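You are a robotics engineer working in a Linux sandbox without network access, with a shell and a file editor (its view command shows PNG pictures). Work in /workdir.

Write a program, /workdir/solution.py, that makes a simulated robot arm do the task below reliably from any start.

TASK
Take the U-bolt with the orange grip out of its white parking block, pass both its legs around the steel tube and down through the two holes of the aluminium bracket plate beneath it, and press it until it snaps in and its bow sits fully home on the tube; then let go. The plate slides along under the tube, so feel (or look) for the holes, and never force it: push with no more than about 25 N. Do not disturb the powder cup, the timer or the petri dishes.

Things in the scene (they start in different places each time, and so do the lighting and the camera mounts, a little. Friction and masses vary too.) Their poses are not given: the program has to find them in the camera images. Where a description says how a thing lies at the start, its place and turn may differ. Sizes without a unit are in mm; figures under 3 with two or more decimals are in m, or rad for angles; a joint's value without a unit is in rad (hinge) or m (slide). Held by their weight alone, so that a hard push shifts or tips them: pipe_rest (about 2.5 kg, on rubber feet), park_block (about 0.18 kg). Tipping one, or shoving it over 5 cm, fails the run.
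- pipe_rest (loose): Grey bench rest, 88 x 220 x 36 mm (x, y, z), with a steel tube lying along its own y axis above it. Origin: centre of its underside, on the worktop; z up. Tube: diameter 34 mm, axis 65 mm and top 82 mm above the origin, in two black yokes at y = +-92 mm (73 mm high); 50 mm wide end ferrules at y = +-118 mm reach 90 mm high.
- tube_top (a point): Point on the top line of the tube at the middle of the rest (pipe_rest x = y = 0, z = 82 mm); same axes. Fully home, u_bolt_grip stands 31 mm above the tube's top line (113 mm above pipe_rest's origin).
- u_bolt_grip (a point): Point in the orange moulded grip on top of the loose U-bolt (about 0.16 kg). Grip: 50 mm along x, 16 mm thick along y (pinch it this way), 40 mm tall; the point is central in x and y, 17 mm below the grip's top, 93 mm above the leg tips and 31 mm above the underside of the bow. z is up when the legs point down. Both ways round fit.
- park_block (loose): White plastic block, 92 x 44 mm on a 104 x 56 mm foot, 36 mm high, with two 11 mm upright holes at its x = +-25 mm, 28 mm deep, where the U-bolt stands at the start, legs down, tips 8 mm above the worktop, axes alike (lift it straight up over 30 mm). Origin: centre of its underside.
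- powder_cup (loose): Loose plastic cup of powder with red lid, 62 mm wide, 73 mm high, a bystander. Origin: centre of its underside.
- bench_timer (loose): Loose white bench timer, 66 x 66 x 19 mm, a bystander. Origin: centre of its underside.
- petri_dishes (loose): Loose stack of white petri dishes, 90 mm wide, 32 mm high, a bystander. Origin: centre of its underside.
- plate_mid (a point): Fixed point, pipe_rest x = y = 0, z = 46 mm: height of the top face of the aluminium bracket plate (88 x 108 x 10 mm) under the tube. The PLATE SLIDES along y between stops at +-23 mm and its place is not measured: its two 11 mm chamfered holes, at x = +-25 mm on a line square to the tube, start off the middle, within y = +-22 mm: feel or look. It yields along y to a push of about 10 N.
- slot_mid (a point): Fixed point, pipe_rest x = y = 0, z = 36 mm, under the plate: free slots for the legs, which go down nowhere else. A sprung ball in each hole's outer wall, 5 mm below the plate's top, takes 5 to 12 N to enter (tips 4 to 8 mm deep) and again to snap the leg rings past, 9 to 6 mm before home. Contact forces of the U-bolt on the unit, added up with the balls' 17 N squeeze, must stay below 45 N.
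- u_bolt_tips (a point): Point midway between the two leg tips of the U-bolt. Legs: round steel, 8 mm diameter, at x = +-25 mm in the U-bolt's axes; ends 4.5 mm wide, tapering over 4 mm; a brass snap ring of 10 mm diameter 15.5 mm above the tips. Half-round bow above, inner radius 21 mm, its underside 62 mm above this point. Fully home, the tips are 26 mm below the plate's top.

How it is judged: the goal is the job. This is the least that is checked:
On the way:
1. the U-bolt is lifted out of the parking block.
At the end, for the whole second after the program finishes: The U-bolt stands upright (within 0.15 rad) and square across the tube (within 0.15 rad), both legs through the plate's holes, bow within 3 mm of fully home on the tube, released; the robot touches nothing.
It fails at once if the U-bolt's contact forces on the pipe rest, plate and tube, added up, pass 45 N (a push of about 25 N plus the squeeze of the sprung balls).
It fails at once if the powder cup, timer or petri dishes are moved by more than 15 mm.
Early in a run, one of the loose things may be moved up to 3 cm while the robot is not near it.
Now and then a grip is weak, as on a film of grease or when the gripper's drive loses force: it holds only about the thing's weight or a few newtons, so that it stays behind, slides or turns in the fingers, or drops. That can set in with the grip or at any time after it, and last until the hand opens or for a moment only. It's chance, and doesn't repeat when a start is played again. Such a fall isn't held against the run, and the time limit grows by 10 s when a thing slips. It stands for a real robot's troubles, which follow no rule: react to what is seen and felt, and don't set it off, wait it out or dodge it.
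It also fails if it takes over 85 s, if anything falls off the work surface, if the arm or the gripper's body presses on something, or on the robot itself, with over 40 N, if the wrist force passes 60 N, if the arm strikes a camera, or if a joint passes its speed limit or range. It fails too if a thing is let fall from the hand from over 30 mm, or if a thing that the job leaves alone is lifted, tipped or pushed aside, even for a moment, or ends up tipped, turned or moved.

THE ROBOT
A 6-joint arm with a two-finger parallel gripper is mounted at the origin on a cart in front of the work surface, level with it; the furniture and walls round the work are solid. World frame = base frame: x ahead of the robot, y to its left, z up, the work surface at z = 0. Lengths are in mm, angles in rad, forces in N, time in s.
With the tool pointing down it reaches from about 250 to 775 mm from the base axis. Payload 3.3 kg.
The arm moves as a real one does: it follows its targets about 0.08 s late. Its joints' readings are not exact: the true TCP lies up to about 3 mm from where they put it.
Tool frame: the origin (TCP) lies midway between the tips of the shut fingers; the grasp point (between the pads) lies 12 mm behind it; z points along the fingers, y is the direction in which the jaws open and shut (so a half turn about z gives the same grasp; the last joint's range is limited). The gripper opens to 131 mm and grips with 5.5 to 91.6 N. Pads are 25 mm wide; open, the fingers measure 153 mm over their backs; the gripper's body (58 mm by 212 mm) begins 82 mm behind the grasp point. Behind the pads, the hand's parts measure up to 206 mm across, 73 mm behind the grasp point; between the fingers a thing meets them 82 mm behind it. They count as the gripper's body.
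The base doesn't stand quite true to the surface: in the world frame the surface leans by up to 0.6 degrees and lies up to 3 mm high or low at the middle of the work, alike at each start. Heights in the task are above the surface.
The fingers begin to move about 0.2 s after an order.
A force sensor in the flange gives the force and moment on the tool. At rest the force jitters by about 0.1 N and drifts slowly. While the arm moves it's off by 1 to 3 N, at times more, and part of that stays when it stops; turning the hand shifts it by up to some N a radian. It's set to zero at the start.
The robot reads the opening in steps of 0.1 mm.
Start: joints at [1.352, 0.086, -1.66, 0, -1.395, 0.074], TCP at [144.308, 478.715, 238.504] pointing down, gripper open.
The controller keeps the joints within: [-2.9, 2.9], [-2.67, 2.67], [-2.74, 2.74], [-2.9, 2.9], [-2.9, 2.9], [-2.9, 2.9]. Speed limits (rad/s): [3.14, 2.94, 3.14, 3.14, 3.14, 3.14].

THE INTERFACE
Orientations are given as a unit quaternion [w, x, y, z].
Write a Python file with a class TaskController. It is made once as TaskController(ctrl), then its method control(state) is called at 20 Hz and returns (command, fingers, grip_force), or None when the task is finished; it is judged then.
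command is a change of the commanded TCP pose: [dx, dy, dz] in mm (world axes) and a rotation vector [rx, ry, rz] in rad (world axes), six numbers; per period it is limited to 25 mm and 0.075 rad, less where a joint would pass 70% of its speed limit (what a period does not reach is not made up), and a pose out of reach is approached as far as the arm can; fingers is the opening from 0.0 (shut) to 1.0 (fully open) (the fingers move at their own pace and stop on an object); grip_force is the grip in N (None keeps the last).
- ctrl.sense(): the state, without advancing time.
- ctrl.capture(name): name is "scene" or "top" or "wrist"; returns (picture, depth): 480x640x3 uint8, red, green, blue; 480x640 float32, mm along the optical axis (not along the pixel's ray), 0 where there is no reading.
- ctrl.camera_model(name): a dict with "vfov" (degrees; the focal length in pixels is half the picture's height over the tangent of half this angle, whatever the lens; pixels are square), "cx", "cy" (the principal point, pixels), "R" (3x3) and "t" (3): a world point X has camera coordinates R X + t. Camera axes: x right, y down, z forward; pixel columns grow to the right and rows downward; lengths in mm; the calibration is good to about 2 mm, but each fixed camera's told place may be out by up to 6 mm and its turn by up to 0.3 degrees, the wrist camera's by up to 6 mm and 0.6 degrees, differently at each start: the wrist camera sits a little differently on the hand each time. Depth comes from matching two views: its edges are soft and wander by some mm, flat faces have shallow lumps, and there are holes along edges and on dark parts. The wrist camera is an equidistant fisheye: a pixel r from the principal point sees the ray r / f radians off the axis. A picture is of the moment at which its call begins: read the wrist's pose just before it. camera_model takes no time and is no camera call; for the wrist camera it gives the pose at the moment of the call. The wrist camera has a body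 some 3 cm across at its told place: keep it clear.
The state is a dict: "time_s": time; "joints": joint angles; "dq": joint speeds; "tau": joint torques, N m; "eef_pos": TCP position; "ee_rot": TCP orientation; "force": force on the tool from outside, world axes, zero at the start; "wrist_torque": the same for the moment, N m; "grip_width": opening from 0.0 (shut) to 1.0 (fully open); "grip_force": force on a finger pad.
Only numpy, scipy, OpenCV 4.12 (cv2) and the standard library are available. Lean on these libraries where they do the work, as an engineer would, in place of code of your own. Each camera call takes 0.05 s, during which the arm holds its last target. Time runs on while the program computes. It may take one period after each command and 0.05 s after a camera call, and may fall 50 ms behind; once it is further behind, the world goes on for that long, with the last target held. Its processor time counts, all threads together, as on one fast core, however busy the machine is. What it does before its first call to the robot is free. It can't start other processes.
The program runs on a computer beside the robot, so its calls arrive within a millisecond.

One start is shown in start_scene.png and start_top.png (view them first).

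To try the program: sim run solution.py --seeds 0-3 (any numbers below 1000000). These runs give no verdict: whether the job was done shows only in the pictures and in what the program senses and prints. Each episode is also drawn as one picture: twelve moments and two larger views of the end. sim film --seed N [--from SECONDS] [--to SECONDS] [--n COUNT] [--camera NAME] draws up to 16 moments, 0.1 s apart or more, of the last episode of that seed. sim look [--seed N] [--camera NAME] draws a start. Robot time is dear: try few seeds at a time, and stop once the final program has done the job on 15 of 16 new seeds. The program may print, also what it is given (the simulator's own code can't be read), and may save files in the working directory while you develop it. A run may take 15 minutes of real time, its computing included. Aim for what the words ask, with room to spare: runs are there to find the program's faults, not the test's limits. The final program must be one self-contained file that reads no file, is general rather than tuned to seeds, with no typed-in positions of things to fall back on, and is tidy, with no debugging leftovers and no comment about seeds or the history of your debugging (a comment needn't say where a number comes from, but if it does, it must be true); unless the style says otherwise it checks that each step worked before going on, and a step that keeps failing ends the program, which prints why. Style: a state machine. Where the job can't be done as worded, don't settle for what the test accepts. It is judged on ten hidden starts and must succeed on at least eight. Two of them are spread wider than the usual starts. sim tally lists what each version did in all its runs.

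View /workdir/start_scene.png

View /workdir/start_top.png

```bash
cd /workdir; ls -la; sim --help; sim run --help; sim look --help; sim film --help; nproc; python3 -c "import cv2,scipy,sys;print(cv2.__version__,scipy.__version__,sys.version)"
```

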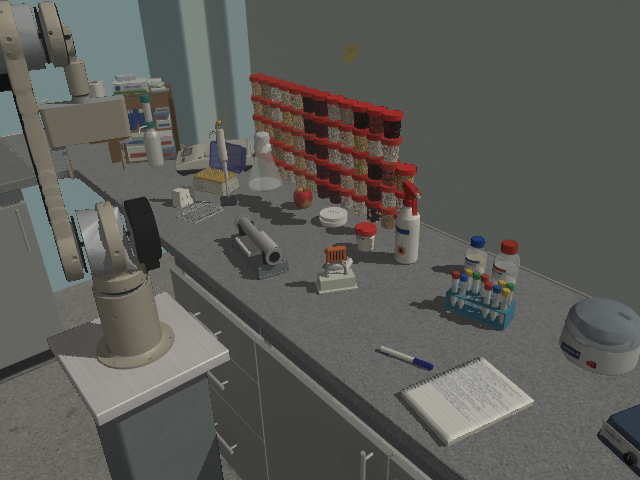

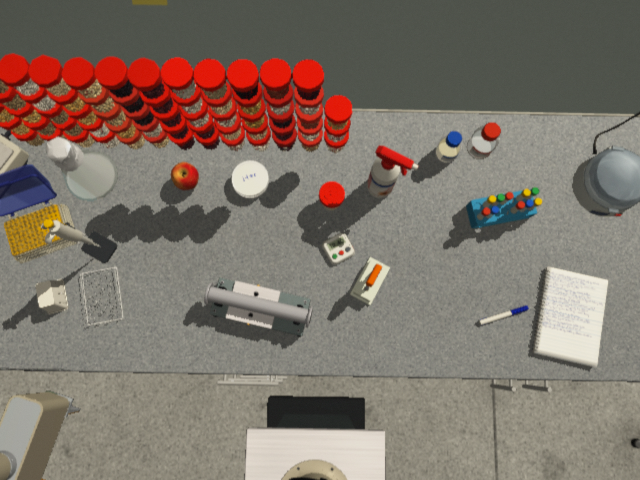

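```text
total 908
drwxr-xr-x  3 agent agent   4096 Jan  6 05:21 .
drwxr-xr-x 23 root  root    4096 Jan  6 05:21 ..
drwxr-xr-x  2 agent agent   4096 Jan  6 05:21 pics
-rw-r--r--  1 agent agent 448540 Jan  1  1970 start_scene.png
-rw-r--r--  1 agent agent 466833 Jan  1  1970 start_top.png
usage: sim [-h] {run,look,film,tally} ...

positional arguments:
  {run,look,film,tally}

options:
  -h, --help            show this help message and exit
usage: sim run [-h] [--seeds SEEDS] [--film] program

positional arguments:
  program

options:
  -h, --help     show this help message and exit
  --seeds SEEDS
  --film
usage: sim look [-h] [--seed SEED] [--camera CAMERA]

options:
  -h, --help       show this help message and exit
  --seed SEED
  --camera CAMERA
usage: sim film [-h] [--seed SEED] [--from START] [--to STOP] [--n N]
                [--camera CAMERA]

options:
  -h, --help       show this help message and exit
  --seed SEED
  --from START
  --to STOP
  --n N
  --camera CAMERA
4
4.12.0 1.16.1 3.13.15 (main, Aug  5 2026, 12:25:43) [GCC 15.3.0]
```

```bash
cd /workdir; for s in 0 1 2 3 4 5; do sim look --seed $s --camera top; done; sim look --seed 0 --camera wrist; ls pics
mkdir -p dev; cat > dev/probe.py <<'E'
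import numpy as np, pickle, os, time
class TaskController:
    def __init__(s, ctrl):
        s.c=ctrl
    def control(s, st):
        d={'st':st}
        for n in ('top','scene','wrist'):
            m=s.c.camera_model(n); d[n]=(m,)+tuple(s.c.capture(n)); print(n,m)
        print(st)
        k=len([f for f in os.listdir('/workdir/dev') if f.startswith('p_')])
        pickle.dump(d,open(f'/workdir/dev/p_{k}.pkl','wb'))
        return None
E
sim run dev/probe.py --seeds 0-0
```

```text
picture: /workdir/pics/look_1.png
picture: /workdir/pics/look_2.png
picture: /workdir/pics/look_3.png
picture: /workdir/pics/look_4.png
picture: /workdir/pics/look_5.png
picture: /workdir/pics/look_6.png
picture: /workdir/pics/look_7.png
look_1.png
look_2.png
look_3.png
look_4.png
look_5.png
look_6.png
look_7.png
seed 0: ran (1.45 s)
  peaks (forces smoothed over 0.04 s; joint_speed as a share of its limit): {'wrist_N': 0.03, 'joint_speed': 0.0}
  printed:
    top {'vfov': 45.399813661407904, 'cx': 320.4690205090362, 'cy': 243.95834106790718, 'R': array([[ 0.00260638, -0.99998984,  0.0036789 ],
           [-0.98460341, -0.00320926, -0.17477366],
           [ 0.17478369, -0.00316673, -0.98460176]]), 't': array([   3.95050763,  570.68836443, 1299.9782986 ])}
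    scene {'vfov': 46.50039768913321, 'cx': 325.5013107903085, 'cy': 237.42541337953082, 'R': array([[ 0.76835647, -0.63923178, -0.03179727],
           [-0.32530538, -0.34726631, -0.8795354 ],
           [ 0.55118486,  0.68614054, -0.47476985]]), 't': array([-427.0728629 ,  242.60582273, 1289.78035695])}
    wrist {'vfov': 65.70646984690485, 'cx': 317.77930580412146, 'cy': 242.8004959674585, 'R': array([[ 9.57275487e-01, -2.89177499e-01,  1.22586232e-04],
           [-2.81477806e-01, -9.31689555e-01,  2.29618855e-01],
           [-6.62863941e-02, -2.19843007e-01, -9.73280621e-01]]), 't': array([ 13.89226581, 456.25203222, 540.81618546])}
    {'time_s': 0.0, 'joints': array([ 1.35198990e+00,  8.64886262e-02, -1.66076629e+00,  1.19774919e-04,
           -1.39520196e+00,  7.39680891e-02]), 'dq': array([ 0.00126054, -0.00069943, -0.00240841, -0.00062341, -0.00226434,
           -0.00027071]), 'tau': array([-1.00335793e-01, -2.84949796e+01,  2.30682294e+01, -9.97328415e-01,
            1.26500569e-02,  2.78087612e-03]), 'eef_pos': array([144.22499489, 478.50877747, 238.08785894]), 'ee_rot': array([ 2.38038425e-04,  8.02692227e-01,  5.96393325e-01, -3.65421068e-04]), 'force': array([0., 0., 0.]), 'wrist_torque': array([-6.27189659e-05, -8.82475888e-04,  5.33818842e-04]), 'grip_force': 0.0, 'grip_width': 0.9998932764140877}
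1 run
```

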